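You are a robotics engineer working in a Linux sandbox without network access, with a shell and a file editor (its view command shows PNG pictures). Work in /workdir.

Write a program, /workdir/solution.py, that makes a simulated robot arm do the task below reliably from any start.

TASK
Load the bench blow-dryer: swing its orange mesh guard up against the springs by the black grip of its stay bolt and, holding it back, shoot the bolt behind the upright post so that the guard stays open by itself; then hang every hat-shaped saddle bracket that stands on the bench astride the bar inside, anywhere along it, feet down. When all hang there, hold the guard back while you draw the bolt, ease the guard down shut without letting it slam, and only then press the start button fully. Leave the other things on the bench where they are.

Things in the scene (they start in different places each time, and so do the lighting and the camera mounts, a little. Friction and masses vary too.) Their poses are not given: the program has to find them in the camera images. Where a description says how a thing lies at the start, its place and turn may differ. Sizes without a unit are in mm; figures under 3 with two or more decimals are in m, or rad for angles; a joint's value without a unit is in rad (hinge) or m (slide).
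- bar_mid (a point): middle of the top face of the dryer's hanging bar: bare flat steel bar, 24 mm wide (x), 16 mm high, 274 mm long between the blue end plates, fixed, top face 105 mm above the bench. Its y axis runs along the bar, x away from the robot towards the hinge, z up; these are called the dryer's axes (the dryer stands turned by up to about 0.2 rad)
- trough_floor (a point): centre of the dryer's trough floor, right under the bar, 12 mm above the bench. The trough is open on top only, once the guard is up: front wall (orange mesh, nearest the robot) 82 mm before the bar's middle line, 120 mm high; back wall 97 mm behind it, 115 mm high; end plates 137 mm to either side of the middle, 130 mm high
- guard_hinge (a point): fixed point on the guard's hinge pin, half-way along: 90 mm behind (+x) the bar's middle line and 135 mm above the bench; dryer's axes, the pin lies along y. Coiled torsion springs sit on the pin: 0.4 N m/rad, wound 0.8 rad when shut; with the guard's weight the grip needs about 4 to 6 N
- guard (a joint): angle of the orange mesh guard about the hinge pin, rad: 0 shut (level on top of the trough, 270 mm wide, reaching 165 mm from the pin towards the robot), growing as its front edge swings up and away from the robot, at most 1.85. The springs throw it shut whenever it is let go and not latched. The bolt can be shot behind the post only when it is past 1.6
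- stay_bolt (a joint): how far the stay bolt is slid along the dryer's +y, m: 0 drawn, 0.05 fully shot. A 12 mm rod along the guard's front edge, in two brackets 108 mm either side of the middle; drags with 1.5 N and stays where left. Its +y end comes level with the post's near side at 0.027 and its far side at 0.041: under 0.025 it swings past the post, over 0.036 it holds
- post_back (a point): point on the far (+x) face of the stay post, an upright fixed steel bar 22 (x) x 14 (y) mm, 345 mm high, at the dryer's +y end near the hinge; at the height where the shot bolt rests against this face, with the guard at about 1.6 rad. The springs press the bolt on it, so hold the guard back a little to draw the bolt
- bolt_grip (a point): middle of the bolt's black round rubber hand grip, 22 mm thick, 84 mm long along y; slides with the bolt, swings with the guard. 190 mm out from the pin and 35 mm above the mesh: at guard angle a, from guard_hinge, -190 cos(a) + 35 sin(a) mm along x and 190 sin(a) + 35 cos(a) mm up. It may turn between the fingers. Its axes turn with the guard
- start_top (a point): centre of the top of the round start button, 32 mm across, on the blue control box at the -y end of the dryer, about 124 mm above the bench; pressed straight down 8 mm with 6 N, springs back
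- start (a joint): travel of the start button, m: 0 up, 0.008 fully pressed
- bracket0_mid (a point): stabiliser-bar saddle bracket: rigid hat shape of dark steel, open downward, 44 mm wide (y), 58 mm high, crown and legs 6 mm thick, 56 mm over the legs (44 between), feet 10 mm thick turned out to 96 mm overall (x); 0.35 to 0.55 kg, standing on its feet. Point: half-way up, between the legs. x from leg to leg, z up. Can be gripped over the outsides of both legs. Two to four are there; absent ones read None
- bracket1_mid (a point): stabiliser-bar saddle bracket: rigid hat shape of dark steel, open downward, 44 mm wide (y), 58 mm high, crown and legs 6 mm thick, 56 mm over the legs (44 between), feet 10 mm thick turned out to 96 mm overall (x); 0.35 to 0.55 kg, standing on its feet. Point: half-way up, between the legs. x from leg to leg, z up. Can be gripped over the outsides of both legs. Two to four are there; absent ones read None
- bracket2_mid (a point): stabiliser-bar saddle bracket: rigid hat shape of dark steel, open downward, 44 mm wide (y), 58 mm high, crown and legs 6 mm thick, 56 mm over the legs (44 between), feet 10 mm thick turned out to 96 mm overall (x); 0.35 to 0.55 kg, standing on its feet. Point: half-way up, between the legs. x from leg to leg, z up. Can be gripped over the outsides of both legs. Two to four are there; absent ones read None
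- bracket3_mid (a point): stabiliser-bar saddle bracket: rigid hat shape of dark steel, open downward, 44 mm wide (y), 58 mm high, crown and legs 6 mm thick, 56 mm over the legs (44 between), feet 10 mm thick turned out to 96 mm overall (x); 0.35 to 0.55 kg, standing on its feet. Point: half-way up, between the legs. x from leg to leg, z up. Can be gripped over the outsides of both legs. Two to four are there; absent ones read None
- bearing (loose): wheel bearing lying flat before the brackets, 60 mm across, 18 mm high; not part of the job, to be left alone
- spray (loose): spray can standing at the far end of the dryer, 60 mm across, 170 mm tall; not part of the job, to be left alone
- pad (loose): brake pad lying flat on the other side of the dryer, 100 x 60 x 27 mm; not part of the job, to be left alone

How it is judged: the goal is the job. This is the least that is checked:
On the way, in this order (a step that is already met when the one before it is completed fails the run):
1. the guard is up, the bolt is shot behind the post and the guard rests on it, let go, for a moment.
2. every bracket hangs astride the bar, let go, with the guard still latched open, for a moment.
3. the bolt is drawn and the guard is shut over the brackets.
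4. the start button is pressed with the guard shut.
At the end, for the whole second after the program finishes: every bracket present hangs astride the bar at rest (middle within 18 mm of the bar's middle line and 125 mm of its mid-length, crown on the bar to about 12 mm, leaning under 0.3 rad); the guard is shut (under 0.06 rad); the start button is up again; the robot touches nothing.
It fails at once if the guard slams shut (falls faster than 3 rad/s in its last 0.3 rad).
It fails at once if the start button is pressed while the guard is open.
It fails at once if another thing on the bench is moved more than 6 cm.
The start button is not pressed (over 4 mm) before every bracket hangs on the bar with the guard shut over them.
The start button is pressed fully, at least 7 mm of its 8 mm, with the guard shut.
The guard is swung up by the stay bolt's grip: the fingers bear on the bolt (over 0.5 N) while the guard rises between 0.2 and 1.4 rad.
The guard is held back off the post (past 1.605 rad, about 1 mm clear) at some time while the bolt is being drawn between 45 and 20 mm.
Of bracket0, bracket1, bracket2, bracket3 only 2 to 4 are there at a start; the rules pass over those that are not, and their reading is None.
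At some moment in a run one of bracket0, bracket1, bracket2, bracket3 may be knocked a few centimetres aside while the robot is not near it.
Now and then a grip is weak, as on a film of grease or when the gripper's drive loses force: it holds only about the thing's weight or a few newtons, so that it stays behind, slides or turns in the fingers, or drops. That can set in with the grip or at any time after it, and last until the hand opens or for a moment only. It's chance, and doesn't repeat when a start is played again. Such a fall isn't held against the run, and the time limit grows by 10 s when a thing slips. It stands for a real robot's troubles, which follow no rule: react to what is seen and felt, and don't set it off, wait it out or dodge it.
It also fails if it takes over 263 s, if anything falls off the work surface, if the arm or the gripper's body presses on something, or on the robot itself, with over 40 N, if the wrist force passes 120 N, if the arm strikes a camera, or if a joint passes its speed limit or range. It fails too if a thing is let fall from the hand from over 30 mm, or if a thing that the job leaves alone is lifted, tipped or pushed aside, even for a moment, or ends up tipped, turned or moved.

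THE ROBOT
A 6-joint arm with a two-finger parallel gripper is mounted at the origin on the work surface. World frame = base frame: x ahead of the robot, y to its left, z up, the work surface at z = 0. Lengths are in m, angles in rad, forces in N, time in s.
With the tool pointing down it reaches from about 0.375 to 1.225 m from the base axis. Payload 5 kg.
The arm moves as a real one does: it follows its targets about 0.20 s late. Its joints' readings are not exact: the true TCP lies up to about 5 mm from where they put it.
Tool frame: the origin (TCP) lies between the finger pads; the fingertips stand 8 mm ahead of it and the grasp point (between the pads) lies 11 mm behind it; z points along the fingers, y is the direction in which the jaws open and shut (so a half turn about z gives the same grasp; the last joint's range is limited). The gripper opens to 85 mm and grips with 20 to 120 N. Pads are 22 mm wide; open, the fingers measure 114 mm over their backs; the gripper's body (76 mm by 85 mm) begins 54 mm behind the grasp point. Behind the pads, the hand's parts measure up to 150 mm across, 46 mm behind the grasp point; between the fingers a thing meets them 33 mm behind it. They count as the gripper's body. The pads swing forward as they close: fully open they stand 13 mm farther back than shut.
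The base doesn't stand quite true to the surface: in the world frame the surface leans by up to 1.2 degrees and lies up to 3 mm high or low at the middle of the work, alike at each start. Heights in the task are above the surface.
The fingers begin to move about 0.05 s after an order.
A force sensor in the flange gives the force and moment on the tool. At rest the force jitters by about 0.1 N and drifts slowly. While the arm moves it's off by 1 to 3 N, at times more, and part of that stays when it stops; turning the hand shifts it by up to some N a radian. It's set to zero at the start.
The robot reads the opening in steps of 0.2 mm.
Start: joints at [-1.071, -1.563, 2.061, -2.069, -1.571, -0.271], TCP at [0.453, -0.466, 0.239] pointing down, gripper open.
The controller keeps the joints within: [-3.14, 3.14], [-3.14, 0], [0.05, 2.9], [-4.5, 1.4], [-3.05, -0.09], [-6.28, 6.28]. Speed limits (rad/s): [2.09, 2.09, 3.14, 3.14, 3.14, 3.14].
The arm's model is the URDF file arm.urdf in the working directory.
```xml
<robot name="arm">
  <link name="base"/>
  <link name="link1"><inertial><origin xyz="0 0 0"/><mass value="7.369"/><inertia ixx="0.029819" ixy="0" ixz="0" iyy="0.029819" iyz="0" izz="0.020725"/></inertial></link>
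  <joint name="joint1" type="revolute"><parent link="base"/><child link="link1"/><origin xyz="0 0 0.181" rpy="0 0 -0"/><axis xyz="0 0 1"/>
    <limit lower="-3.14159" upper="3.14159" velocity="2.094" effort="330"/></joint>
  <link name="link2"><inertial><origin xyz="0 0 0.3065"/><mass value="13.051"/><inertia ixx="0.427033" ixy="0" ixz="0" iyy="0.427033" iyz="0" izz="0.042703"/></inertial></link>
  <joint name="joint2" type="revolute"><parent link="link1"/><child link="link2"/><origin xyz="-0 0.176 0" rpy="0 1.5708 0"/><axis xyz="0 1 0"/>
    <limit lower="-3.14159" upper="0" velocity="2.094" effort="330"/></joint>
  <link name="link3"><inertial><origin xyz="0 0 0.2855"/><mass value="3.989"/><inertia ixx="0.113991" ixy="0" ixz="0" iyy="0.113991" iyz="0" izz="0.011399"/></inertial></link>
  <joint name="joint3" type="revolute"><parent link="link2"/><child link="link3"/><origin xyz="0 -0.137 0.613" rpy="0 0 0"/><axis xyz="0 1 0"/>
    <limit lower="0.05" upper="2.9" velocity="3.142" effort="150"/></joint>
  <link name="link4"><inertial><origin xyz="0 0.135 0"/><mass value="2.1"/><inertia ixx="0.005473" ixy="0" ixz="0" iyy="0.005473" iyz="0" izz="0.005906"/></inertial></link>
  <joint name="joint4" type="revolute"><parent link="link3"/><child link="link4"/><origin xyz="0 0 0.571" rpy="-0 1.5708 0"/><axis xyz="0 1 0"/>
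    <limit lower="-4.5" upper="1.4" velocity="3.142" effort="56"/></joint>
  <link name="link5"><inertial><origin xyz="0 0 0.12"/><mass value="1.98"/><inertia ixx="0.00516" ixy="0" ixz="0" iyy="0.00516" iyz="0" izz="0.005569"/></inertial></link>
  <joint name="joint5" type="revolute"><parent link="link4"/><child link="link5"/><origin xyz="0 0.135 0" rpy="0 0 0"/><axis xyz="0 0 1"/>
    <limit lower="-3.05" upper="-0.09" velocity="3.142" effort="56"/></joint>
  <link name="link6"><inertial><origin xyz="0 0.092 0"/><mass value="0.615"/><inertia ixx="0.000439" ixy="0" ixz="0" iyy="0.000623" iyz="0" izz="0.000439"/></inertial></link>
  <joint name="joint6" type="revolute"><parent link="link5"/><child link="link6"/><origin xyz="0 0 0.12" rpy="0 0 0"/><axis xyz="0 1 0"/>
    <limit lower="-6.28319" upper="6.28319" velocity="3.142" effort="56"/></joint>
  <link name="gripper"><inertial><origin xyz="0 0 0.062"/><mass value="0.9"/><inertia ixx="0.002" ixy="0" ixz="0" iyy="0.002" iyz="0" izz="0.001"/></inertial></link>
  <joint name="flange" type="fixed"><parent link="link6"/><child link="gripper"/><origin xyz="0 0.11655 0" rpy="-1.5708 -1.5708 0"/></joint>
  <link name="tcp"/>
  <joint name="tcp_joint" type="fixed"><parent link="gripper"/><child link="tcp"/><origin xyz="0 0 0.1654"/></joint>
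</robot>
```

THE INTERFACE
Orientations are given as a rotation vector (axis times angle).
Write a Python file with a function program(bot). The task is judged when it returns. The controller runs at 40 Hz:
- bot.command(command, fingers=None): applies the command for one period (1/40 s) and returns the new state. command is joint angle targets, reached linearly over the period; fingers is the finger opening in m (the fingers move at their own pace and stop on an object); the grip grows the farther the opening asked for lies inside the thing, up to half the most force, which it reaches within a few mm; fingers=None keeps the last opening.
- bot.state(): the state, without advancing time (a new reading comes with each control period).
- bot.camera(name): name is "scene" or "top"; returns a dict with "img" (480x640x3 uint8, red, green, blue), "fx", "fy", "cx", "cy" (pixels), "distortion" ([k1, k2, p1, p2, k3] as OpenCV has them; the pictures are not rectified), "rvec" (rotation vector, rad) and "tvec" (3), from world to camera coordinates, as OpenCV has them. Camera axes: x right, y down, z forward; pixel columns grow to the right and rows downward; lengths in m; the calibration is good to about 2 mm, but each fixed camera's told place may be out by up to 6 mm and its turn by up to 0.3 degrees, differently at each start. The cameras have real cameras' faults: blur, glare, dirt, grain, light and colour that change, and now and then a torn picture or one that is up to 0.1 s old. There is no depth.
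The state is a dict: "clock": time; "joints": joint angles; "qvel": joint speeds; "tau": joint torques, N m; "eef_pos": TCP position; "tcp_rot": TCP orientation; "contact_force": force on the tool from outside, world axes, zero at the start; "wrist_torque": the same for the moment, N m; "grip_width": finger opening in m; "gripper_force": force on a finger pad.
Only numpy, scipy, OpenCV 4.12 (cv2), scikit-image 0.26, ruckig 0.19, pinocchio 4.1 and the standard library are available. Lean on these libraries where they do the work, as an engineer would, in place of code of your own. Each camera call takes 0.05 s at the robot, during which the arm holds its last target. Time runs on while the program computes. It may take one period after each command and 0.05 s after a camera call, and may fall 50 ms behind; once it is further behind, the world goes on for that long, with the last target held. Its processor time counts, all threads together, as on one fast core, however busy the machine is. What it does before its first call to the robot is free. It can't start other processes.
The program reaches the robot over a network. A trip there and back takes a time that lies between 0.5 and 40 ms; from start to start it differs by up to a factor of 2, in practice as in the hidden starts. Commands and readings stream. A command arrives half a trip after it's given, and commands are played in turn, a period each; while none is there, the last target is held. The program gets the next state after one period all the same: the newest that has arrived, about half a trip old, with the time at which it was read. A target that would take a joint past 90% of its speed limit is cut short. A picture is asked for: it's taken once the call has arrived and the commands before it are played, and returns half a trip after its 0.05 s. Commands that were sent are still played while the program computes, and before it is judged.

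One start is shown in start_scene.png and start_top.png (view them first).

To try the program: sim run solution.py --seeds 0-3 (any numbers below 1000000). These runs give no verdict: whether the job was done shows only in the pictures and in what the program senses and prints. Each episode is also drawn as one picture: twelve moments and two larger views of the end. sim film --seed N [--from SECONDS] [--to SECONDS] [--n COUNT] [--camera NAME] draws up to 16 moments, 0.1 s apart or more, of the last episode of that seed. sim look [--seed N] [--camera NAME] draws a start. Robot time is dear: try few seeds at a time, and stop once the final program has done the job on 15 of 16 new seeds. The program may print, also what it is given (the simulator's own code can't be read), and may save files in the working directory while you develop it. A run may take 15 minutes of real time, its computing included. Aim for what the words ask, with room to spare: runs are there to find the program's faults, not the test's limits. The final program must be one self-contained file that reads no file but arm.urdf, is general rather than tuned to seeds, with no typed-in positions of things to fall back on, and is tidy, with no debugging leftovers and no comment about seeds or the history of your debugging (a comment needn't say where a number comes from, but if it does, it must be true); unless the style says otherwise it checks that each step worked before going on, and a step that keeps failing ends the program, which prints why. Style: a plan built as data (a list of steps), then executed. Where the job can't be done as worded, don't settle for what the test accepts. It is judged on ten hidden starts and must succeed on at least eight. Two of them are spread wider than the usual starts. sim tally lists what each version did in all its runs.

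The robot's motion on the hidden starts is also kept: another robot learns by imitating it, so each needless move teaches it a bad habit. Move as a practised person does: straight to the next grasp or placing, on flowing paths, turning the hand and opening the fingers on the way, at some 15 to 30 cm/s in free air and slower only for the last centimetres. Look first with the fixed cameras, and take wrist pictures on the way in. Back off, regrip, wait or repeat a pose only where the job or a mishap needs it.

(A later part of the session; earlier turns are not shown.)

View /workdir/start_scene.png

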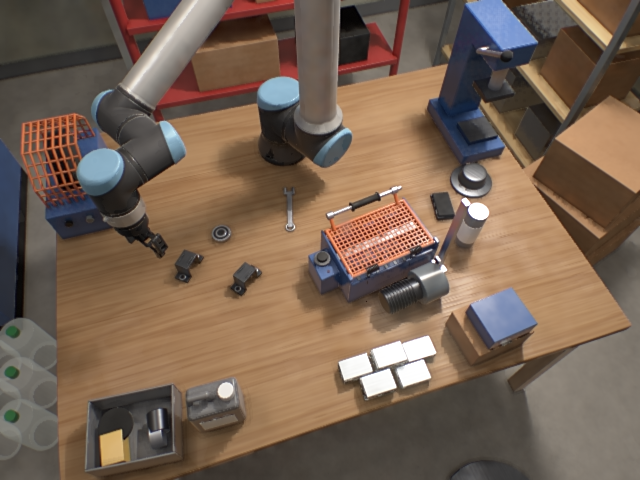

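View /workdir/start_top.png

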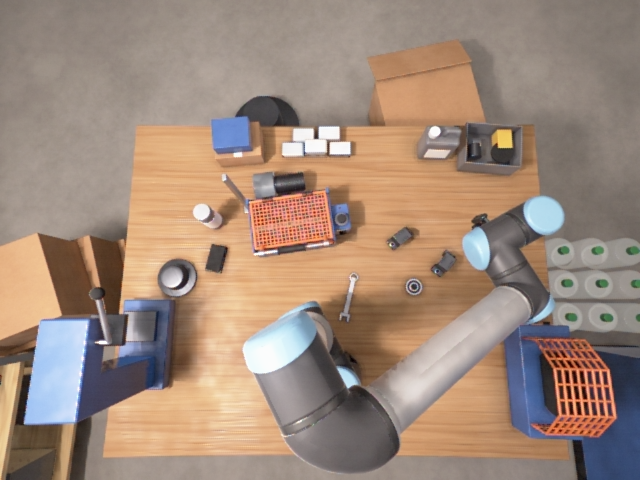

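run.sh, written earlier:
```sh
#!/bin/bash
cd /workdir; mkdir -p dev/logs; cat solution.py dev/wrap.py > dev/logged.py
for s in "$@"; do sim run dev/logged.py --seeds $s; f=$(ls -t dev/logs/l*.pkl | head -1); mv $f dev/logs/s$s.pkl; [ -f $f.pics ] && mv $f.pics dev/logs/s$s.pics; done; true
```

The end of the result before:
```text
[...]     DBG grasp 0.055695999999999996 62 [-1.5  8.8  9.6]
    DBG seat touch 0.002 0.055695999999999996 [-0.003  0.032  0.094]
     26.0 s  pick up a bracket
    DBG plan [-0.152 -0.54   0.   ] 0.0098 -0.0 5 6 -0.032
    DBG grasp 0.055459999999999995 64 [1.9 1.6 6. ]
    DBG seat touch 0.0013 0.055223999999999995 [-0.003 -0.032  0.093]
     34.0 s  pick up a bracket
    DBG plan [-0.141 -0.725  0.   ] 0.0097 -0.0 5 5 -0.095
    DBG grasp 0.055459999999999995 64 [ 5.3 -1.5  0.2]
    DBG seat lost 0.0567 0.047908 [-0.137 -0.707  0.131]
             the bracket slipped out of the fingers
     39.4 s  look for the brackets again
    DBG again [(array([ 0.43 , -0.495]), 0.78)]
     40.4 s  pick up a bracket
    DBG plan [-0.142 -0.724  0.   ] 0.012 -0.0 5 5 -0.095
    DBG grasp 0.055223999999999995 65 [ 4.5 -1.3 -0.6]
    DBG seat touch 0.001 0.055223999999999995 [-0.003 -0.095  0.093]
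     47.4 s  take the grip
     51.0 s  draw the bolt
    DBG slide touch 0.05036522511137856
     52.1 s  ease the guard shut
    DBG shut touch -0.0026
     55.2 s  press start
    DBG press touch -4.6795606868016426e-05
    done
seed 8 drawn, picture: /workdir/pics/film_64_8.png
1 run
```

```bash
cd /workdir; python - <<'E'
import sys;sys.path.insert(0,'dev')
from plot import *
np.set_printoptions(suppress=True,linewidth=170,precision=2)
for s,a,b in((27,19.2,21),(25,4.0,6),(8,37.9,39.5)):
    L=load(s);m=(L['clock']>a)&(L['clock']<b);print(s)
    print(np.c_[L['clock'],L['eef_pos']*1e3,L['contact_force'],L['grip_width']*1e3,L['f']*1e3,L['gripper_force']][m])
E
sim film --seed 27 --from 18.5 --to 21 --n 4
```

```text
27
[[  19.21  632.   -339.85   86.23   -1.69   -2.32   -0.28   84.96   85.      0.  ]
 [  19.23  632.23 -340.36   81.85   -1.28   -2.08   -0.59   84.96   85.      0.  ]
 [  19.26  632.39 -340.78   77.78   -1.21   -1.36   -0.77   84.96   85.      0.  ]
 [  19.28  632.52 -341.09   73.99   -1.2    -1.08   -0.68   84.96   85.      0.  ]
 [  19.31  632.64 -341.34   70.45   -1.04   -1.19    0.21   84.96   85.      0.  ]
 [  19.33  632.72 -341.54   67.13   -1.19   -1.29    0.48   84.96   85.      0.  ]
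 [  19.36  632.81 -341.7    64.08   -1.77   -0.86   -0.01   84.96   85.      0.  ]
 [  19.38  632.87 -341.84   61.06   -2.05   -1.1    -0.09   84.96   85.      0.  ]
 [  19.41  632.92 -341.92   58.15   -2.15   -1.46    0.29   84.96   85.      0.  ]
 [  19.43  632.96 -342.     55.34   -2.2    -1.01    0.17   84.96   85.      0.  ]
 [  19.46  632.98 -342.06   52.6    -2.55   -0.89    0.28   84.96   85.      0.  ]
 [  19.48  633.02 -342.1    49.92   -2.13   -1.06    0.11   84.96   85.      0.  ]
 [  19.51  633.03 -342.13   47.29   -2.02   -0.75    0.81   84.96   85.      0.  ]
 [  19.53  633.05 -342.16   44.72   -1.92   -0.83    0.26   84.96   85.      0.  ]
 [  19.56  633.04 -342.17   42.24   -2.12   -1.17    0.81   84.96   85.      0.  ]
 [  19.58  633.02 -342.18   39.9    -1.93   -1.56   -0.21   84.96   85.      0.  ]
 [  19.61  633.   -342.15   37.76   -1.93   -1.48    0.08   84.96   85.      0.  ]
 [  19.63  632.96 -342.12   35.85   -2.2    -1.91   -0.21   84.96   85.      0.  ]
 [  19.66  632.93 -342.11   34.24   -1.57   -2.03    0.54   84.96   85.      0.  ]
 [  19.68  632.92 -342.1    32.91   -1.76   -1.59   -0.23   84.96   85.      0.  ]
 [  19.71  632.9  -342.09   31.82   -1.68   -1.15    0.01   84.96   85.      0.  ]
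 [  19.73  632.91 -342.09   30.96   -1.89   -1.33   -0.08   84.96   48.      0.  ]
 [  19.76  632.92 -342.09   30.28   -1.54   -1.67    0.25   84.96   48.      0.  ]
 [  19.78  632.92 -342.12   29.76   -1.66   -1.76    0.11   84.96   48.      0.  ]
 [  19.81  632.94 -342.11   29.36   -1.33   -1.58    0.02   82.6    48.      0.  ]
 [  19.83  632.95 -342.12   29.03   -1.78   -1.42   -0.19   79.53   48.      0.  ]
 [  19.86  632.97 -342.15   28.8    -1.62   -1.34    0.32   76.23   48.      0.  ]
 [  19.88  632.98 -342.15   28.62   -1.48   -1.58    0.11   72.69   48.      0.  ]
 [  19.91  632.99 -342.16   28.48   -1.93   -1.43    0.26   69.38   48.      0.  ]
 [  19.93  632.99 -342.17   28.37   -1.71   -1.41    0.22   65.84   48.      0.  ]
 [  19.96  633.01 -342.16   28.28   -1.41   -1.29    0.57   62.3    48.      0.27]
 [  19.98  632.96 -342.2    28.23   -0.96   -1.59    0.62   58.53   48.      0.  ]
 [  20.01  633.01 -342.21   28.19  -13.16    7.47   49.85   55.46   48.     53.36]
 [  20.03  633.34 -342.48   28.6     0.76   -2.06    2.41   55.22   48.     64.33]
 [  20.06  633.31 -342.47   28.5    -1.5    -1.47    6.26   55.22   48.     64.46]]
25
[[  4.03 440.93  85.22 154.69  -0.41   1.01  -0.22  56.4   19.5    0.  ]
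 [  4.05 441.06  85.22 154.48  -0.01   1.    -0.02  52.86  19.5    0.  ]
 [  4.08 441.17  85.23 154.32  -0.2    1.1    0.11  49.32  19.5    0.  ]
 [  4.1  441.25  85.23 154.19  -0.01   0.49   0.09  45.55  19.5    0.  ]
 [  4.12 441.31  85.24 154.09  -0.12   0.49  -0.14  41.77  19.5    0.  ]
 [  4.15 441.36  85.23 154.02  -0.27   0.46   0.25  38.    19.5    0.  ]
 [  4.17 441.4   85.24 153.97  -0.27   0.61   0.48  34.22  19.5    0.  ]
 [  4.2  441.44  85.24 153.94  -0.18   0.2    0.2   30.44  19.5    0.  ]
 [  4.22 441.69  85.21 154.19  23.39   1.81  10.99  26.9   19.5   12.63]
 [  4.25 442.66  85.02 155.34  40.91   0.4    5.04  23.13  19.5   18.45]
 [  4.28 443.53  84.81 156.32  39.67  -0.53  -3.39  20.77  19.5   35.37]
 [  4.3  443.66  84.75 156.4   33.8    0.51  -1.62  20.3   19.5   42.14]
 [  4.33 443.65  84.74 156.36  33.09   0.52   0.32  20.3   19.5   42.18]
 [  4.35 443.66  84.73 156.34  32.71   0.15   0.12  20.3   24.5   42.13]
 [  4.38 443.66  84.73 156.34  32.13   0.52   0.66  20.3   24.5   42.12]
 [  4.4  443.67  84.73 156.33  32.31   0.3    0.64  20.3   24.5   42.11]
 [  4.42 443.67  84.73 156.33  35.38   0.25  -4.61  21.    24.5   14.18]
 [  4.45 443.43  84.74 156.04   3.    -0.56   6.38  23.6   24.5    3.33]
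 [  4.47 443.05  84.8  155.53   5.12  -1.2   10.64  24.31  24.5    5.43]
 [  4.5  443.07  84.81 155.43   2.59  -1.19  12.76  24.54  24.5    4.57]
 [  4.53 443.24  84.83 155.34   2.58  -0.53   9.29  24.54  24.5    3.73]
 [  4.55 443.47  84.86 155.19   1.3   -0.13   7.17  24.54  24.5    2.58]
 [  4.58 443.75  84.91 155.08   0.9    0.23   3.52  24.54  24.5    1.25]
 [  4.6  443.97  84.97 154.99  -0.54   0.47  -0.27  24.54  24.5    0.04]
 [  4.62 444.25  85.01 155.21  -0.72   0.69  -0.97  24.54  24.5    0.  ]
 [  4.65 444.61  85.03 155.88  -0.68   0.88  -0.9   24.54  24.5    0.  ]
 [  4.67 445.03  85.03 156.88  -0.8    0.85  -0.61  24.54  24.5    0.  ]
 [  4.7  445.49  85.01 158.24  -2.76   0.24  -6.55  24.54  24.5    2.6 ]
 [  4.72 445.78  85.03 159.68  -4.81  -0.33  -4.93  24.54  24.5    2.76]
 [  4.75 446.1   85.04 161.39  -5.31   0.01  -5.71  24.54  24.5    3.35]
 [  4.78 446.51  85.01 163.42  -7.09  -0.16  -5.09  24.54  24.5    3.98]
 [  4.8  446.95  85.   165.61  -8.93  -0.58  -4.62  24.54  24.5    4.47]
 [  4.83 447.43  84.98 167.99  -9.46  -0.47  -4.26  24.54  24.5    4.79]
 [  4.85 447.96  84.95 170.49  -9.86  -1.05  -3.94  24.54  24.5    4.96]
 [  4.88 448.53  84.94 173.11 -10.24  -0.88  -3.39  24.54  24.5    4.99]
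 [  4.9  449.15  84.91 175.81  -9.59  -0.57  -4.11  24.54  24.5    4.89]
 [  4.92 449.8   84.87 178.57  -8.71  -0.98  -3.95  24.54  24.5    4.66]
 [  4.95 450.5   84.83 181.38  -8.61  -0.73  -3.43  24.54  24.5    4.32]
 [  4.97 451.25  84.78 184.24  -7.97   0.09  -3.28  24.54  24.5    3.88]
 [  5.   452.04  84.74 187.14  -6.52  -0.29  -4.31  24.54  24.5    3.35]
 [  5.03 452.85  84.69 190.03  -4.47  -0.27  -4.52  24.54  24.5    2.76]
 [  5.05 453.73  84.64 192.96  -2.43   0.01  -5.12  24.54  24.5    2.13]
 [  5.08 454.62  84.59 195.87  -2.14   0.06  -5.07  24.54  24.5    1.95]
 [  5.1  455.53  84.55 198.75  -2.11  -0.47  -5.24  24.54  24.5    1.94]
 [  5.12 456.46  84.51 201.61  -2.28  -0.63  -5.33  24.54  24.5    1.98]
 [  5.15 457.41  84.46 204.47  -2.61  -0.49  -5.18  24.54  24.5    1.97]
 [  5.17 458.42  84.41 207.35  -2.87   0.86  -5.89  24.54  24.5    2.02]
 [  5.2  459.51  84.36 210.33  -2.84   1.04  -5.8   24.54  24.5    2.02]
 [  5.22 460.71  84.31 213.42  -2.1    0.99  -6.26  24.54  24.5    2.08]
 [  5.25 462.06  84.24 216.68  -2.59   0.81  -5.36  24.54  24.5    2.09]
 [  5.28 463.55  84.16 220.09  -2.08   0.72  -5.09  24.54  24.5    2.12]
 [  5.3  465.18  84.07 223.61  -2.21   0.27  -5.42  24.54  24.5    2.07]
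 [  5.33 466.91  83.98 227.13  -1.89   0.9   -6.94  24.54  24.5    2.11]
 [  5.35 468.67  83.89 230.54  -1.15   0.85  -6.69  24.54  24.5    2.06]
 [  5.38 470.47  83.79 233.82  -1.19   0.92  -6.04  24.54  24.5    2.14]
 [  5.4  472.29  83.7  236.99  -1.96   1.09  -5.6   24.54  24.5    2.16]
 [  5.42 474.15  83.6  240.03  -1.88   0.91  -6.23  24.54  24.5    2.27]
 [  5.45 476.06  83.5  242.96  -1.7    0.15  -7.38  24.54  24.5    2.17]
 [  5.47 478.11  83.39 245.85  -2.91  -0.54  -6.43  24.54  24.5    2.38]
 [  5.5  480.26  83.26 248.72  -5.52  -0.26  -5.54  24.54  24.5    2.81]
 [  5.53 482.59  83.13 251.62  -7.56   0.51  -2.72  24.54  24.5    3.45]
 [  5.55 485.09  82.99 254.58 -10.97   1.14  -0.09  24.54  24.5    4.21]
 [  5.58 487.77  82.83 257.61 -15.04   1.66   1.69  24.54  24.5    5.  ]
 [  5.6  490.64  82.67 260.73 -16.9    2.22   4.42  24.54  24.5    5.66]]
8
[[  37.91  431.04 -495.28   55.92    2.2    -0.45   -0.1    84.96   85.      0.  ]
 [  37.93  431.04 -495.34   53.18    1.9    -0.32   -0.66   84.96   85.      0.  ]
 [  37.96  431.04 -495.39   50.49    1.63   -0.58   -0.16   84.96   85.      0.  ]
 [  37.98  431.03 -495.43   47.85    2.59    0.23    0.31   84.96   85.      0.  ]
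 [  38.01  431.04 -495.45   45.28    1.81   -0.26    0.44   84.96   85.      0.  ]
 [  38.03  431.03 -495.48   42.84    1.48    0.14    0.48   84.96   85.      0.  ]
 [  38.06  431.02 -495.47   40.45    1.61    0.22    0.33   84.96   85.      0.  ]
 [  38.08  430.99 -495.45   38.24    1.55   -0.99    0.35   84.96   85.      0.  ]
 [  38.11  430.96 -495.41   36.28    1.74   -0.52    0.3    84.96   85.      0.  ]
 [  38.13  430.94 -495.37   34.6     2.68   -1.16    0.25   84.96   85.      0.  ]
 [  38.16  430.92 -495.36   33.2     2.31   -0.52   -0.24   84.96   85.      0.  ]
 [  38.18  430.92 -495.34   32.06    2.43   -1.07   -0.33   84.96   85.      0.  ]
 [  38.21  430.92 -495.33   31.15    2.04   -0.86   -0.66   84.96   85.      0.  ]
 [  38.23  430.91 -495.34   30.44    2.07   -0.85   -0.5    84.96   48.      0.  ]
 [  38.26  430.92 -495.35   29.88    1.61   -0.75   -0.02   84.96   48.      0.  ]
 [  38.28  430.93 -495.36   29.44    1.88   -0.54    0.29   84.96   48.      0.  ]
 [  38.31  430.93 -495.38   29.11    1.57   -0.37    0.14   83.54   48.      0.  ]
 [  38.33  430.94 -495.4    28.86    1.93   -0.41   -0.2    80.48   48.      0.  ]
 [  38.36  430.95 -495.41   28.66    1.86   -0.45    0.32   77.17   48.      0.  ]
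 [  38.38  430.96 -495.42   28.51    2.05   -0.56    0.48   73.87   48.      0.  ]
 [  38.41  430.96 -495.42   28.39    1.95   -0.75    0.64   70.56   48.      0.  ]
 [  38.43  430.96 -495.43   28.3     2.16   -0.4     0.43   67.02   48.      0.  ]
 [  38.46  430.96 -495.43   28.22    1.63   -0.46    0.3    63.48   48.      0.  ]
 [  38.48  430.97 -495.45   28.18    1.8    -0.64    0.45   59.71   48.      0.  ]
 [  38.51  431.02 -495.41   28.15   -1.15   -6.77   10.71   56.17   48.     10.19]
 [  38.53  431.16 -495.87   28.55    5.26   -1.47    0.25   55.46   48.     63.72]
 [  38.56  431.2  -495.9    28.52    2.67   -1.      3.28   55.46   48.     64.3 ]
 [  38.58  431.22 -495.89   28.51    2.47    0.14    6.33   55.46   48.     64.96]
 [  38.61  431.22 -495.9    28.51    2.25    0.5     7.38   55.46   48.     64.9 ]
 [  38.63  431.22 -495.89   28.5     2.49    0.69    7.77   55.46   48.     64.89]
 [  38.66  431.22 -495.89   28.51    2.51    0.19    6.79   55.46   48.     64.91]
 [  38.68  431.2  -495.89   28.54    1.47   -2.31    2.28   55.22   48.     65.38]
 [  38.71  431.13 -495.79   28.56    2.1    -2.54   -0.77   55.22   48.     65.96]
 [  38.73  431.06 -495.64   28.69    2.55   -1.08   -3.18   55.22   48.     65.67]
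 [  38.76  430.95 -495.45   28.96    2.19   -0.66   -5.12   55.22   48.     65.29]
 [  38.78  430.86 -495.24   29.47    1.47   -0.49   -5.41   55.46   48.     43.69]
 [  38.81  430.8  -495.12   30.34    1.83   -0.62   -4.21   55.7    48.     36.91]
 [  38.83  430.78 -495.08   31.52    2.37   -0.83   -3.98   55.7    48.     34.1 ]
 [  38.86  430.77 -495.07   32.98    2.55   -0.95   -3.97   55.7    48.     31.63]
 [  38.88  430.77 -495.07   34.68    1.55   -1.9    -4.19   55.7    48.     29.  ]
 [  38.91  430.78 -495.11   36.64    2.07   -1.23   -3.79   55.7    48.     27.05]
 [  38.93  430.81 -495.14   38.86    2.01   -0.58   -3.33   55.7    48.     25.06]
 [  38.96  430.81 -495.14   41.36    2.47   -0.37   -2.62   55.7    48.     22.99]
 [  38.98  430.82 -495.16   44.2     2.51   -0.43   -3.17   55.7    48.     20.85]
 [  39.01  430.83 -495.15   47.43    1.8    -1.02   -3.28   55.7    48.     18.64]
 [  39.03  430.85 -495.16   51.07    1.39   -1.58   -3.07   55.46   48.     19.85]
 [  39.06  430.88 -495.14   55.15    1.57   -0.84   -3.46   55.22   48.     25.6 ]
 [  39.08  430.93 -495.05   59.67    2.38   -1.88   -4.06   54.52   48.     29.28]
 [  39.11  430.96 -494.9    64.6     2.26   -0.97   -1.41   51.92   48.      0.  ]
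 [  39.13  431.07 -494.64   69.91    2.13   -1.23   -1.36   48.85   48.      0.  ]
 [  39.16  431.2  -494.17   75.41    1.69   -0.53   -0.84   48.14   48.      0.  ]
 [  39.18  431.34 -493.47   81.02    2.41   -0.8    -0.75   47.91   48.      0.  ]
 [  39.21  431.51 -492.47   86.6     0.94   -1.69   -0.5    47.91   48.      0.  ]
 [  39.23  431.69 -491.16   92.09    1.68   -1.46   -0.18   47.91   48.      0.  ]
 [  39.26  431.91 -489.52   97.41    1.49   -2.02    0.1    47.91   48.      0.  ]
 [  39.28  432.14 -487.59  102.52    1.69   -1.93    0.47   47.91   48.      0.  ]
 [  39.31  432.39 -485.4   107.34    1.77   -2.04    0.51   47.91   48.      0.  ]
 [  39.33  432.67 -482.98  111.8     2.17   -1.      0.99   47.91   48.      0.  ]
 [  39.36  432.93 -480.43  115.85    1.83   -1.26    1.12   47.91   48.      0.  ]
 [  39.38  433.2  -477.8   119.5     2.12   -1.21    0.66   47.91   48.      0.  ]
 [  39.41  433.45 -475.2   122.72    1.59   -1.75    1.16   47.91   74.      0.  ]
 [  39.43  433.69 -472.68  125.52    2.43   -0.56   -0.13   47.91   74.      0.  ]
 [  39.46  433.91 -470.32  127.92    2.54   -0.93   -0.57   47.91   74.      0.  ]
 [  39.48  434.09 -468.19  129.93    1.9    -0.65   -0.55   49.32   74.      0.  ]]
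picture: /workdir/pics/part_2_27.png
```

```bash
cd /workdir; python - <<'E'
s=open('solution.py').read()
s=s.replace("rest, offset = self.force, np.zeros(3)","least, offset = np.inf, np.zeros(3)")
s=s.replace('''            event = watch() or ("bump" if np.linalg.norm(self.force - rest) > bump else None)''','''            load = np.linalg.norm(self.force)
            least = min(least, load)
            event = watch() or ("bump" if load - least > bump else None)''')
s=s.replace("BUMP = 25.0             # force that","BUMP = 25.0             # rise in force that")
s=s.replace("        self.taken_from = []        # where the brackets stood that are no longer on the bench\n","")
s=s.replace("    job.taken_from.append(bracket.place.xy)\n","")
a=s.index("def list_brackets");b=s.index("def pick(")
s=s[:a]+'''def recheck(job, view):
    """Follow any bracket that has been knocked aside, and forget faint sightings that are gone."""
    moved = [b for b in job.brackets if not still_there(b.place, b.view, view)]
    if moved:
        views = job.look(2)
        for bracket in moved:
            relocate(job, bracket, views)
        job.brackets = [b for b in job.brackets if not b.doubtful or b.score > CLEARLY_SEEN]


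def overlooked(views, dryer, known):
    found = yield from find_brackets(views, dryer)
    return [Bracket(seen.place, views[0], seen.score) for seen in found
            if all(np.linalg.norm(seen.place.xy - xy) > 0.04 for xy in known)]


def list_brackets(job):
    """Take in the first search, and start a second for any bracket that the arm was hiding then."""
    first_view, shift_then = job.first_view
    correction = job.shifts[0] - shift_then
    found = job.search.result()
    print("DBG found", [round(float(s.score), 2) for s in found])
    first_view.eye[:2] += correction
    job.brackets = [Bracket(Place(*(s.place.xy + correction), s.place.yaw), first_view, s.score) for s in found]
    views = job.look(1)
    recheck(job, views[0])
    job.search = job.arm.meanwhile(overlooked(views, job.dryer, [b.place.xy for b in job.brackets]))
    del job.brackets[len(SLOTS):]
    job.free_slots = list(SLOTS if len(job.brackets) == len(SLOTS) else SLOTS[1:] + SLOTS[:1])
    return nearest_bracket(job) or [CHOOSE]


def choose_bracket(job):
    if job.search and (job.search.done or not job.brackets):
        print("DBG late", [(b.place, b.score) for b in job.search.result()])
        job.brackets += job.search.result()[:len(job.free_slots) - len(job.brackets)]
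        job.search = None
    if job.brackets:
        recheck(job, job.look(1, CAMERAS[:1])[0])
    if not job.brackets and len(SLOTS) - len(job.free_slots) < 2:
        raise Failed("fewer than two brackets were found")
    return nearest_bracket(job)


def nearest_bracket(job):
    """The step that picks up the bracket nearest the guard's edge, which clears the way for the rest."""
    edge = job.dryer.world((0.15, -0.14, 0))[:2]
    order = sorted(job.brackets, key=lambda b: (b.doubtful, np.linalg.norm(b.place.xy - edge)))
    return [Step("pick up a bracket", pick, (bracket,)) for bracket in order[:1]]


'''+s[b:]
s=s.replace("job.first_views = views, job.shifts[0].copy()","job.first_view = views[0], job.shifts[0].copy()").replace("self.first_views = None","self.first_view = None      # with the correction that it had then")
s=s.replace("    return choose_bracket(job, views[0])","    return nearest_bracket(job)")
s=s.replace("bracket.place.xy, (0.1, 0.1))","bracket.place.xy, (0.12, 0.12))")
open('solution.py','w').write(s)
E
cat > dev/r.sh <<'E'
#!/bin/bash
/workdir/dev/run.sh "$@" | grep -v "^ *[0-9.]* s  \(let\|look over\|hold\|choose\|hang it\|take the\|swing\|shoot\|rest\|draw\|ease\|press\)\|printed\|^1 run" | sed 's/peaks (.*): //'
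E
chmod +x dev/r.sh; dev/r.sh 27 25 22 45
```

View /workdir/pics/part_2_27.png

```text
seed 27: ran (43.9 s, 0.47 s of it while the program computed)
  {'wrist_N': 41.16, 'joint_speed': 0.5}
    DBG grip 0.020531999999999998 12.8 0.0023
    DBG slide touch 0.038900737509389736
    DBG post [-0.0015 -0.0006  0.0011]
    DBG found [0.88, 0.88, 0.83]
      9.0 s  pick up a bracket
    DBG plan [ 0.171 -0.318  0.   ] 0.0116 -0.0 6 6 0.032
    DBG grasp 0.055695999999999996 57 [-8.1  3.2 23.9]
    DBG seat touch 0.0016 0.055695999999999996 [-0.003  0.032  0.094]
    DBG late []
     16.4 s  pick up a bracket
    DBG plan [ 0.127 -0.444  0.   ] 0.0098 -0.0 6 6 -0.032
    DBG grasp 0.055459999999999995 53 [-13.3   7.4  49.7]
    DBG seat touch 0.0021 0.055695999999999996 [-0.003 -0.032  0.094]
     23.6 s  pick up a bracket
    DBG plan [-0.024 -0.469  0.   ] 0.0087 -0.0 5 5 -0.095
    DBG grasp 0.055459999999999995 53 [-7.4 13.6 54.2]
    DBG seat touch 0.0009 0.055223999999999995 [-0.003 -0.095  0.093]
    DBG slide touch 0.0504598517600513
    DBG shut touch -0.0035
    DBG press touch -0.00034078263671163955
    done
seed 27 drawn, picture: /workdir/pics/film_65_27.png
seed 25: ran (52.08 s, 0.44 s of it while the program computed)
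  {'wrist_N': 34.23, 'joint_speed': 0.44}
    DBG grip 0.020295999999999998 -28.7 -0.0031
    DBG slide touch 0.0405058127095844
    DBG post [ 0.0014 -0.0006  0.0003]
    DBG found [0.95, 0.94, 0.93, 0.93]
      8.8 s  pick up a bracket
    DBG plan [ 0.165 -0.26   0.   ] 0.0119 -0.0 6 6 0.095
    DBG grasp 0.055223999999999995 66 [ 3.5 -0.7  1.6]
    DBG seat touch 0.0018 0.055223999999999995 [-0.003  0.095  0.094]
    DBG late []
     16.8 s  pick up a bracket
    DBG plan [ 0.075 -0.362  0.   ] 0.0096 0.0 6 6 0.032
    DBG grasp 0.055459999999999995 63 [ 0.8 -0.7  6.2]
    DBG seat touch 0.0013 0.055459999999999995 [-0.003  0.032  0.093]
     24.0 s  pick up a bracket
    DBG plan [-0.016 -0.397  0.   ] 0.0098 0.0 5 6 -0.032
    DBG grasp 0.055223999999999995 64 [ 0.8 -0.3  3.6]
    DBG seat touch 0.0009 0.055223999999999995 [-0.003 -0.032  0.093]
     31.4 s  pick up a bracket
    DBG plan [-0.172 -0.337  0.   ] 0.0097 0.0 5 6 -0.095
    DBG grasp 0.055459999999999995 60 [ 2.3 -0.2 17.5]
    DBG seat touch 0.0005 0.055459999999999995 [-0.003 -0.095  0.092]
    DBG slide touch 0.05034219984587078
    DBG shut touch -0.0045
    DBG press touch -0.0004038545115417347
    done
seed 25 drawn, picture: /workdir/pics/film_66_25.png
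seed 22: ran (50.04 s, 0.52 s of it while the program computed)
  {'wrist_N': 30.39, 'joint_speed': 0.42}
    DBG grip 0.020295999999999998 -25.5 -0.0027
    DBG slide touch 0.03841407351562929
    DBG post [ 0.0012 -0.0006  0.0004]
    DBG found [0.94, 0.92, 0.91, 0.9]
      8.7 s  pick up a bracket
    DBG plan [ 0.134 -0.233  0.   ] 0.0083 -0.2 6 6 0.095
    DBG grasp 0.055459999999999995 55 [-14.1   4.9  38. ]
    DBG seat touch 0.0016 0.055459999999999995 [-0.003  0.095  0.095]
    DBG late []
     15.9 s  pick up a bracket
    DBG plan [ 0.055 -0.336  0.   ] 0.0094 0.0 6 6 0.032
    DBG grasp 0.055459999999999995 53 [-15.8  14.3  54.8]
    DBG seat touch 0.0014 0.055223999999999995 [-0.003  0.032  0.093]
     23.1 s  pick up a bracket
    DBG plan [-0.067 -0.411  0.   ] 0.0098 0.0 5 6 -0.032
    DBG grasp 0.055459999999999995 54 [-14.6  18.6  50.8]
    DBG seat touch 0.001 0.055223999999999995 [-0.003 -0.032  0.093]
     30.1 s  pick up a bracket
    DBG plan [-0.185 -0.332  0.   ] 0.0096 -0.0 5 5 -0.095
    DBG grasp 0.055459999999999995 53 [-10.1  16.9  60.7]
    DBG seat touch 0.0007 0.055223999999999995 [-0.003 -0.095  0.093]
    DBG slide touch 0.05025015840828769
    DBG shut touch -0.0043
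    DBG press touch -0.000389847421061823
    done
seed 22 drawn, picture: /workdir/pics/film_67_22.png
seed 45: ran (44.42 s, 0.46 s of it while the program computed)
  {'wrist_N': 31.49, 'joint_speed': 0.45}
    DBG grip 0.020295999999999998 -20.2 -0.0023
    DBG slide touch 0.0355120421503472
    DBG post [ 0.001  -0.0006  0.0005]
    DBG found [0.94, 0.93, 0.91]
      8.7 s  pick up a bracket
    DBG plan [ 0.092 -0.307  0.   ] 0.0118 0.0 6 6 0.032
    DBG grasp 0.055459999999999995 64 [ 2.  -2.7  0.6]
    DBG seat touch 0.0015 0.055459999999999995 [-0.003  0.032  0.093]
    DBG late []
     16.1 s  pick up a bracket
    DBG plan [-0.073 -0.296  0.   ] 0.0096 0.0 5 5 -0.032
    DBG grasp 0.055459999999999995 64 [-1.  -2.9  6.6]
    DBG seat touch 0.0012 0.055459999999999995 [-0.003 -0.032  0.093]
     23.1 s  pick up a bracket
    DBG plan [ 0.03  -0.496  0.   ] 0.0097 0.0 6 6 -0.095
    DBG grasp 0.055223999999999995 66 [-2.4 -3.3 -1.2]
    DBG seat touch 0.0011 0.055223999999999995 [-0.003 -0.095  0.093]
    DBG slide touch 0.05037002896065292
    DBG shut touch -0.0043
    DBG press touch -0.0003531433527382277
    done
seed 45 drawn, picture: /workdir/pics/film_68_45.png
```

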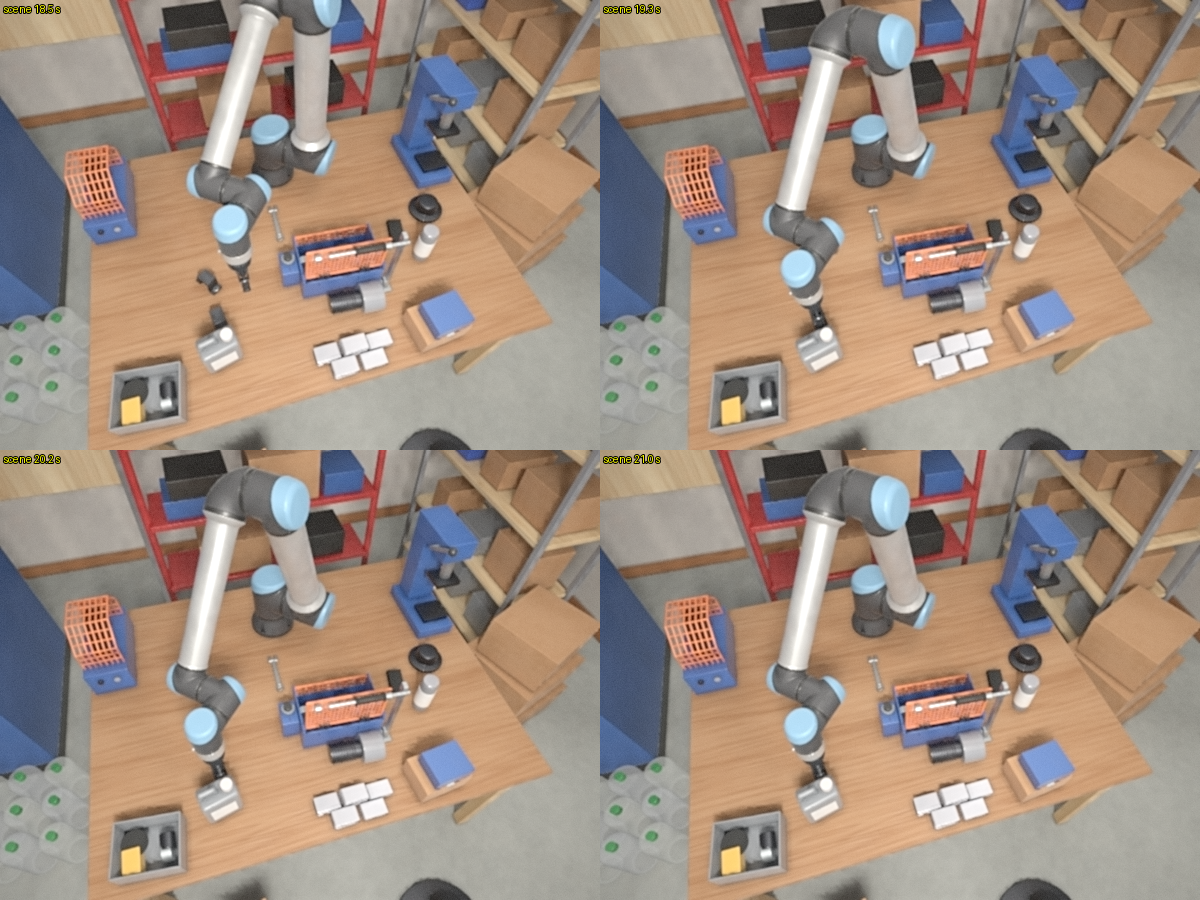

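```bash
cd /workdir; python - <<'E'
import sys;sys.path.insert(0,'dev')
from lib import *
rows=[]
for s in (27,22):
  rows.append(np.hstack([ortho(load(s,c),(0,0,0),z,(.6,.9),(-.5,-.2),.001) for z in (.0,.14,.17) for c in('top','scene')]))
im=np.vstack(rows).clip(0,255).astype(np.uint8)[...,::-1].copy()
for i in range(0,1800,50):cv2.line(im,(i,0),(i,600),(0,255,0) if i%300 else (0,0,0))
for i in range(0,600,50):cv2.line(im,(0,i),(1800,i),(0,255,0) if i%300 else (0,0,0))
cv2.imwrite('dev/z.png',im)
E
```

View /workdir/dev/z.png

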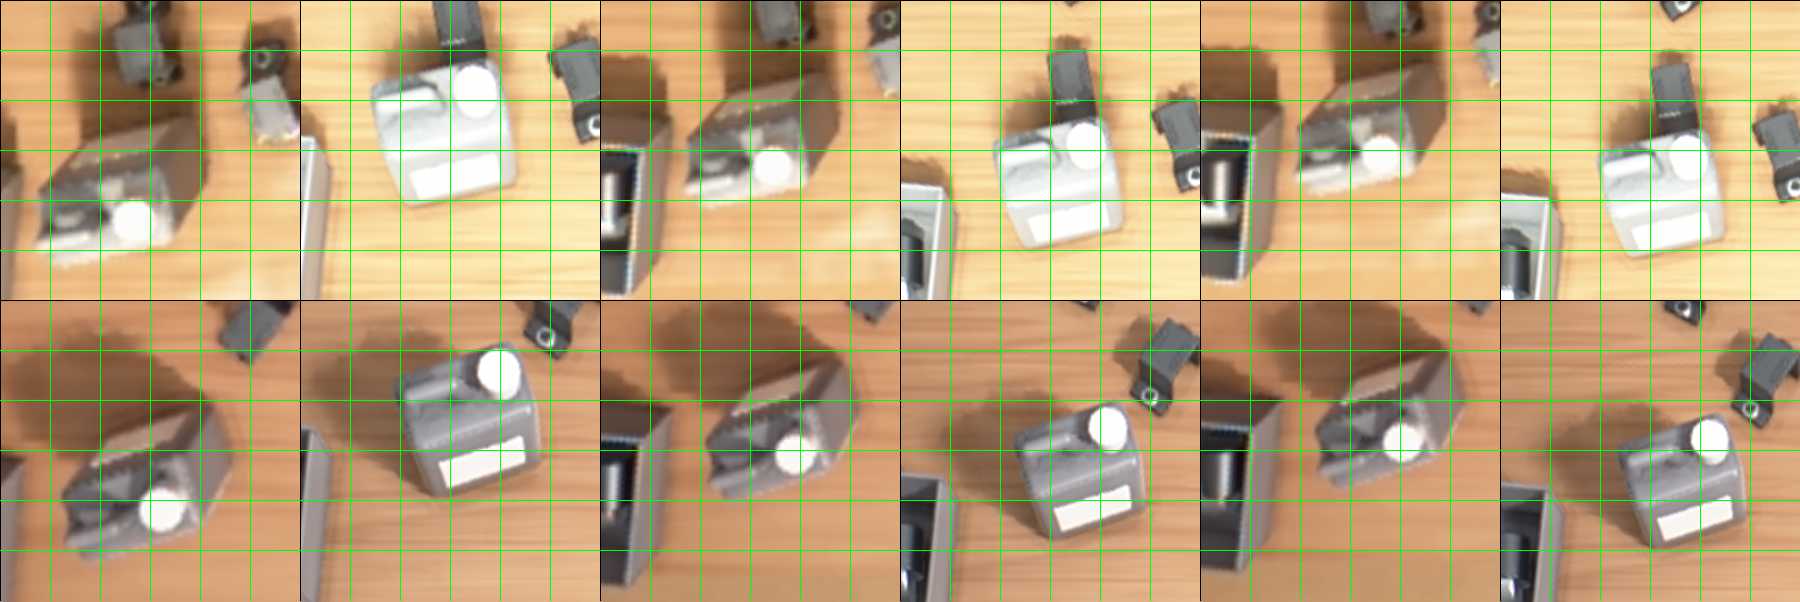

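```bash
cd /workdir; python - <<'E'
import sys;sys.path.insert(0,'dev')
from plot import *
for s in (27,25,22,45,0,7):
    L=load(s);m=(L['f']==.048)&(L['eef_pos'][:,2]>.031)&(L['gripper_force']>0);print(s,L['gripper_force'][m].min(),L['gripper_force'][m].max(), 'eased',np.percentile(L['gripper_force'][L['f']==.054],[5,50]) if s>10 else '')
s=open('solution.py').read()
s=s.replace("GRIP_Y = 0.010                      # middle of the grip at the start","GRIP_Y = 0.012                      # middle of the grip at the start, give or take 8 mm")
s=s.replace("slide_bolt, (1, 0.034)","slide_bolt, (1, 0.028)").replace("Via(shifted(start, along * reach), 0.018)","Via(shifted(start, along * reach), 0.022)")
a=s.index("    arm.settle(0.004)\n    if not arm.grasp(BRACKET_CLAMP");b=s.index("def look_again")
s=s[:a]+'''    clamp_bracket(job)
    return [Step("hang it on the bar", hang, (bracket, *carry))]


def clamp_bracket(job):
    arm = job.arm
    arm.settle(0.004)
    if not arm.grasp(BRACKET_CLAMP, FIRM) or abs(arm.width - BRACKET_WIDTH) > 0.005:
        raise Mishap("the fingers did not close on a bracket's legs", LOOK_AGAIN)
    print("DBG grasp", arm.width, round(arm.state["gripper_force"]), arm.force.round(1))


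def hang(job, bracket, slot, seat, vias):
    arm, start = job.arm, job.arm.pose
    pad_force = deque([FIRM], maxlen=5)

    def over_seat(height):
        return np.linalg.norm(arm.point[:2] - seat[:2]) < 0.006 and arm.point[2] < seat[2] + height

    bar = arm.feel(DOWN, 6.0, lambda: over_seat(0.075))

    def watch():
        pad_force.append(arm.state["gripper_force"])
        if not arm.holding:
            return "lost"
        nearer_start = np.linalg.norm(arm.pose[:3] - start[:3]) < np.linalg.norm(arm.pose[:3] - seat[:3])
        if max(pad_force) < FIRM and nearer_start and start[2] < seat[2] - 0.02:
            return "weak"
        if over_seat(0.085):
            arm.opening = BRACKET_EASED     # should it meet the bar early, it slides rather than jams
        return bar()

    event = arm.move(vias + [Via(at_height(seat, seat[2] - 0.008), TOUCH)], watch, bump=35)
    print("DBG seat", event, round(arm.pose[2] - seat[2], 4), arm.width, job.dryer.local(arm.point).round(3))
    if event == "lost":
        x, y, _ = job.dryer.local(arm.point)
        over_bar = abs(x) < 0.02 and y > -0.11
        raise Mishap("the bracket slipped out of the fingers",
                     Step("feel for it on the bar", find_on_bar, (bracket, slot, seat)) if over_bar else LOOK_AGAIN)
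    if event == "touch" and over_seat(0.042):
        return leave_hanging(job, bracket, slot)
    if event != "weak":
        job.free_slots.append(job.free_slots.pop(job.free_slots.index(slot)))
    raise Mishap("the grip is weak" if event == "weak" else "the bracket did not go down over the bar",
                 Step("set it down and grip it anew", put_back, (bracket, curve(start, vias, 0.02)[0])))


def leave_hanging(job, bracket, slot):
    job.arm.release(BRACKET_RELEASE)
    job.brackets.remove(bracket)
    job.free_slots.remove(slot)
    return [CHOOSE]


def put_back(job, bracket, path):
    """Take the bracket back along the path to where it stood, open the fingers and close them again."""
    arm, grasp = job.arm, path[0]
    if grasp[2] > SEAT_RISE + 0.02:
        raise Failed("a bracket that fell on the bar cannot be moved along it")
    here = np.linalg.norm(path[:, :3] - arm.pose[:3], axis=1).argmin()
    vias = [Via(pose, FAST if pose[2] > grasp[2] + 0.05 else 0.06, 0.01) for pose in path[:max(here, 1)][::-1]]

    def watch():
        if not arm.holding:
            return "lost" if arm.point[2] > grasp[2] + 0.05 else None
        if arm.point[2] < grasp[2] + 0.06:
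            arm.opening = BRACKET_EASED
        return None

    if not arm.holding:
        arm.release(BRACKET_OPENING)
        arm.wait_until_open()
    if arm.move(vias, watch, bump=np.inf):
        raise Mishap("the bracket slipped out of the fingers", LOOK_AGAIN)
    arm.release(BRACKET_RELEASE)
    arm.wait_until_open()
    clamp_bracket(job)
    return [Step("hang it on the bar", hang, (bracket, *plan_carry(job, bracket, grasp)[0]))]


def find_on_bar(job, bracket, slot, seat):
    """A bracket dropped over the bar is likely to be astride it. Make sure, and move it to its slot."""
    arm = job.arm
    short = np.clip(slot - job.dryer.local(arm.pose[:3])[1] + 0.03, 0, slot + 0.1) * (arm.pose[2] > seat[2] + 0.07)
    fallen = shifted(seat, -short * job.dryer.axes[:, 1])
    arm.release(BRACKET_RELEASE)
    arm.wait_until_open()
    vias = [Via(at_height(fallen, min(arm.pose[2], seat[2] + 0.06)), NEAR, 0.01), Via(fallen, 0.015)]
    if arm.move(vias, bump=8):
        raise Failed("a dropped bracket lies askew in the trough")
    arm.settle(0.004)
    if not arm.grasp(BRACKET_CLAMP, FIRM) or abs(arm.width - BRACKET_WIDTH) > 0.004:
        raise Failed("a dropped bracket is in the trough, but not astride the bar")
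    if short < 0.005:
        return leave_hanging(job, bracket, slot)
    vias = [Via(at_height(pose, seat[2] + 0.015), NEAR, 0.008) for pose in (fallen, seat)]
    return [Step("hang it on the bar", hang, (bracket, slot, seat, vias))]


'''+s[b:]
s=s.replace("LEANS = (","FIRM = 50.0             # least pad force of a sound grip on a bracket\nLEANS = (")
open('solution.py','w').write(s)
E
dev/r.sh 100 101 102 103 104 105 | grep -v "DBG \(grasp\|slide\|post\|plan\|late \[\]\)\|pick up"
```

```text
27 63.256358751968946 63.955138027668 eased [63.3996566  63.91635105]
25 63.542270958423615 65.97311094403267 eased [63.62324488 64.37231362]
22 63.773943185806274 64.33640241622925 eased [63.82164408 64.1497647 ]
45 63.80423828959465 66.26471847295761 eased [63.9407528  64.05532658]
0 0.5676987580955029 66.06932669878006 eased 
7 0.26770703015258857 66.63727462291718 eased 
seed 100: ran (39.63 s, 0.51 s of it while the program computed)
  {'wrist_N': 34.29, 'joint_speed': 0.58}
    DBG grip 0.020295999999999998 -18.7 -0.0024
    DBG found [0.93, 0.91]
             a bracket has moved by 0.035 m
    DBG seat touch 0.0014 0.055223999999999995 [-0.003  0.032  0.093]
    DBG seat touch 0.0008 0.055223999999999995 [-0.003 -0.032  0.093]
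    DBG shut touch -0.0033
    DBG press touch -0.00011838790246859743
    done
seed 100 drawn, picture: /workdir/pics/film_69_100.png
seed 101: ran (36.77 s, 0.4 s of it while the program computed)
  {'wrist_N': 34.63, 'joint_speed': 0.69}
    DBG grip 0.020531999999999998 -8.8 -0.0012
    DBG found [0.96, 0.95]
    DBG seat touch 0.0018 0.055223999999999995 [-0.003  0.032  0.094]
    DBG seat touch 0.0013 0.055223999999999995 [-0.003 -0.032  0.093]
    DBG shut touch -0.0031
    DBG press touch 2.8857289273237496e-05
    done
seed 101 drawn, picture: /workdir/pics/film_70_101.png
seed 102: ran (52.92 s, 0.77 s of it while the program computed)
  {'wrist_N': 32.62, 'joint_speed': 0.44}
    DBG grip 0.020531999999999998 -1.5 -0.0005
    DBG found [0.93, 0.89, 0.88, 0.82]
    DBG seat touch 0.0016 0.055223999999999995 [-0.003  0.095  0.093]
             a bracket has moved by 0.044 m
    DBG seat touch 0.0012 0.055223999999999995 [-0.003  0.032  0.093]
    DBG seat touch 0.0014 0.055223999999999995 [-0.003 -0.032  0.093]
    DBG seat touch 0.0005 0.055459999999999995 [-0.003 -0.095  0.092]
    DBG shut touch -0.0043
    DBG press touch -0.0004170613865192574
    done
seed 102 drawn, picture: /workdir/pics/film_71_102.png
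seed 103: ran (45.88 s, 0.58 s of it while the program computed)
  {'wrist_N': 35.98, 'joint_speed': 0.45}
    DBG grip 0.020531999999999998 -4.1 -0.0007
    DBG found [0.89, 0.88, 0.86]
    DBG seat touch 0.0014 0.055223999999999995 [-0.003  0.032  0.093]
    DBG seat touch 0.0012 0.055223999999999995 [-0.003 -0.032  0.093]
             a bracket has moved by 0.042 m
    DBG seat touch 0.001 0.055223999999999995 [-0.003 -0.095  0.093]
    DBG shut touch -0.0044
    DBG press touch -0.0005048732676380674
    done
seed 103 drawn, picture: /workdir/pics/film_72_103.png
seed 104: ran (37.16 s, 0.4 s of it while the program computed)
  {'wrist_N': 32.88, 'joint_speed': 0.55}
    DBG grip 0.020295999999999998 -17.8 -0.0024
    DBG found [0.96, 0.94]
    DBG seat touch 0.0015 0.055223999999999995 [-0.003  0.032  0.093]
    DBG seat touch 0.0012 0.055223999999999995 [-0.003 -0.032  0.093]
    DBG shut touch -0.0034
    DBG press touch -0.00027931219368457216
    done
seed 104 drawn, picture: /workdir/pics/film_73_104.png
seed 105: ran (45.72 s, 0.49 s of it while the program computed)
  {'wrist_N': 37.07, 'joint_speed': 0.5}
    DBG grip 0.020531999999999998 -9.2 -0.0012
    DBG found [0.91, 0.91, 0.88]
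    DBG seat touch 0.0014 0.055223999999999995 [-0.003  0.032  0.093]
    DBG seat touch 0.0013 0.055223999999999995 [-0.003 -0.032  0.093]
    DBG seat touch 0.0008 0.055223999999999995 [-0.003 -0.095  0.093]
    DBG shut touch -0.0041
    DBG press touch -0.000340442160137705
    done
seed 105 drawn, picture: /workdir/pics/film_74_105.png
```

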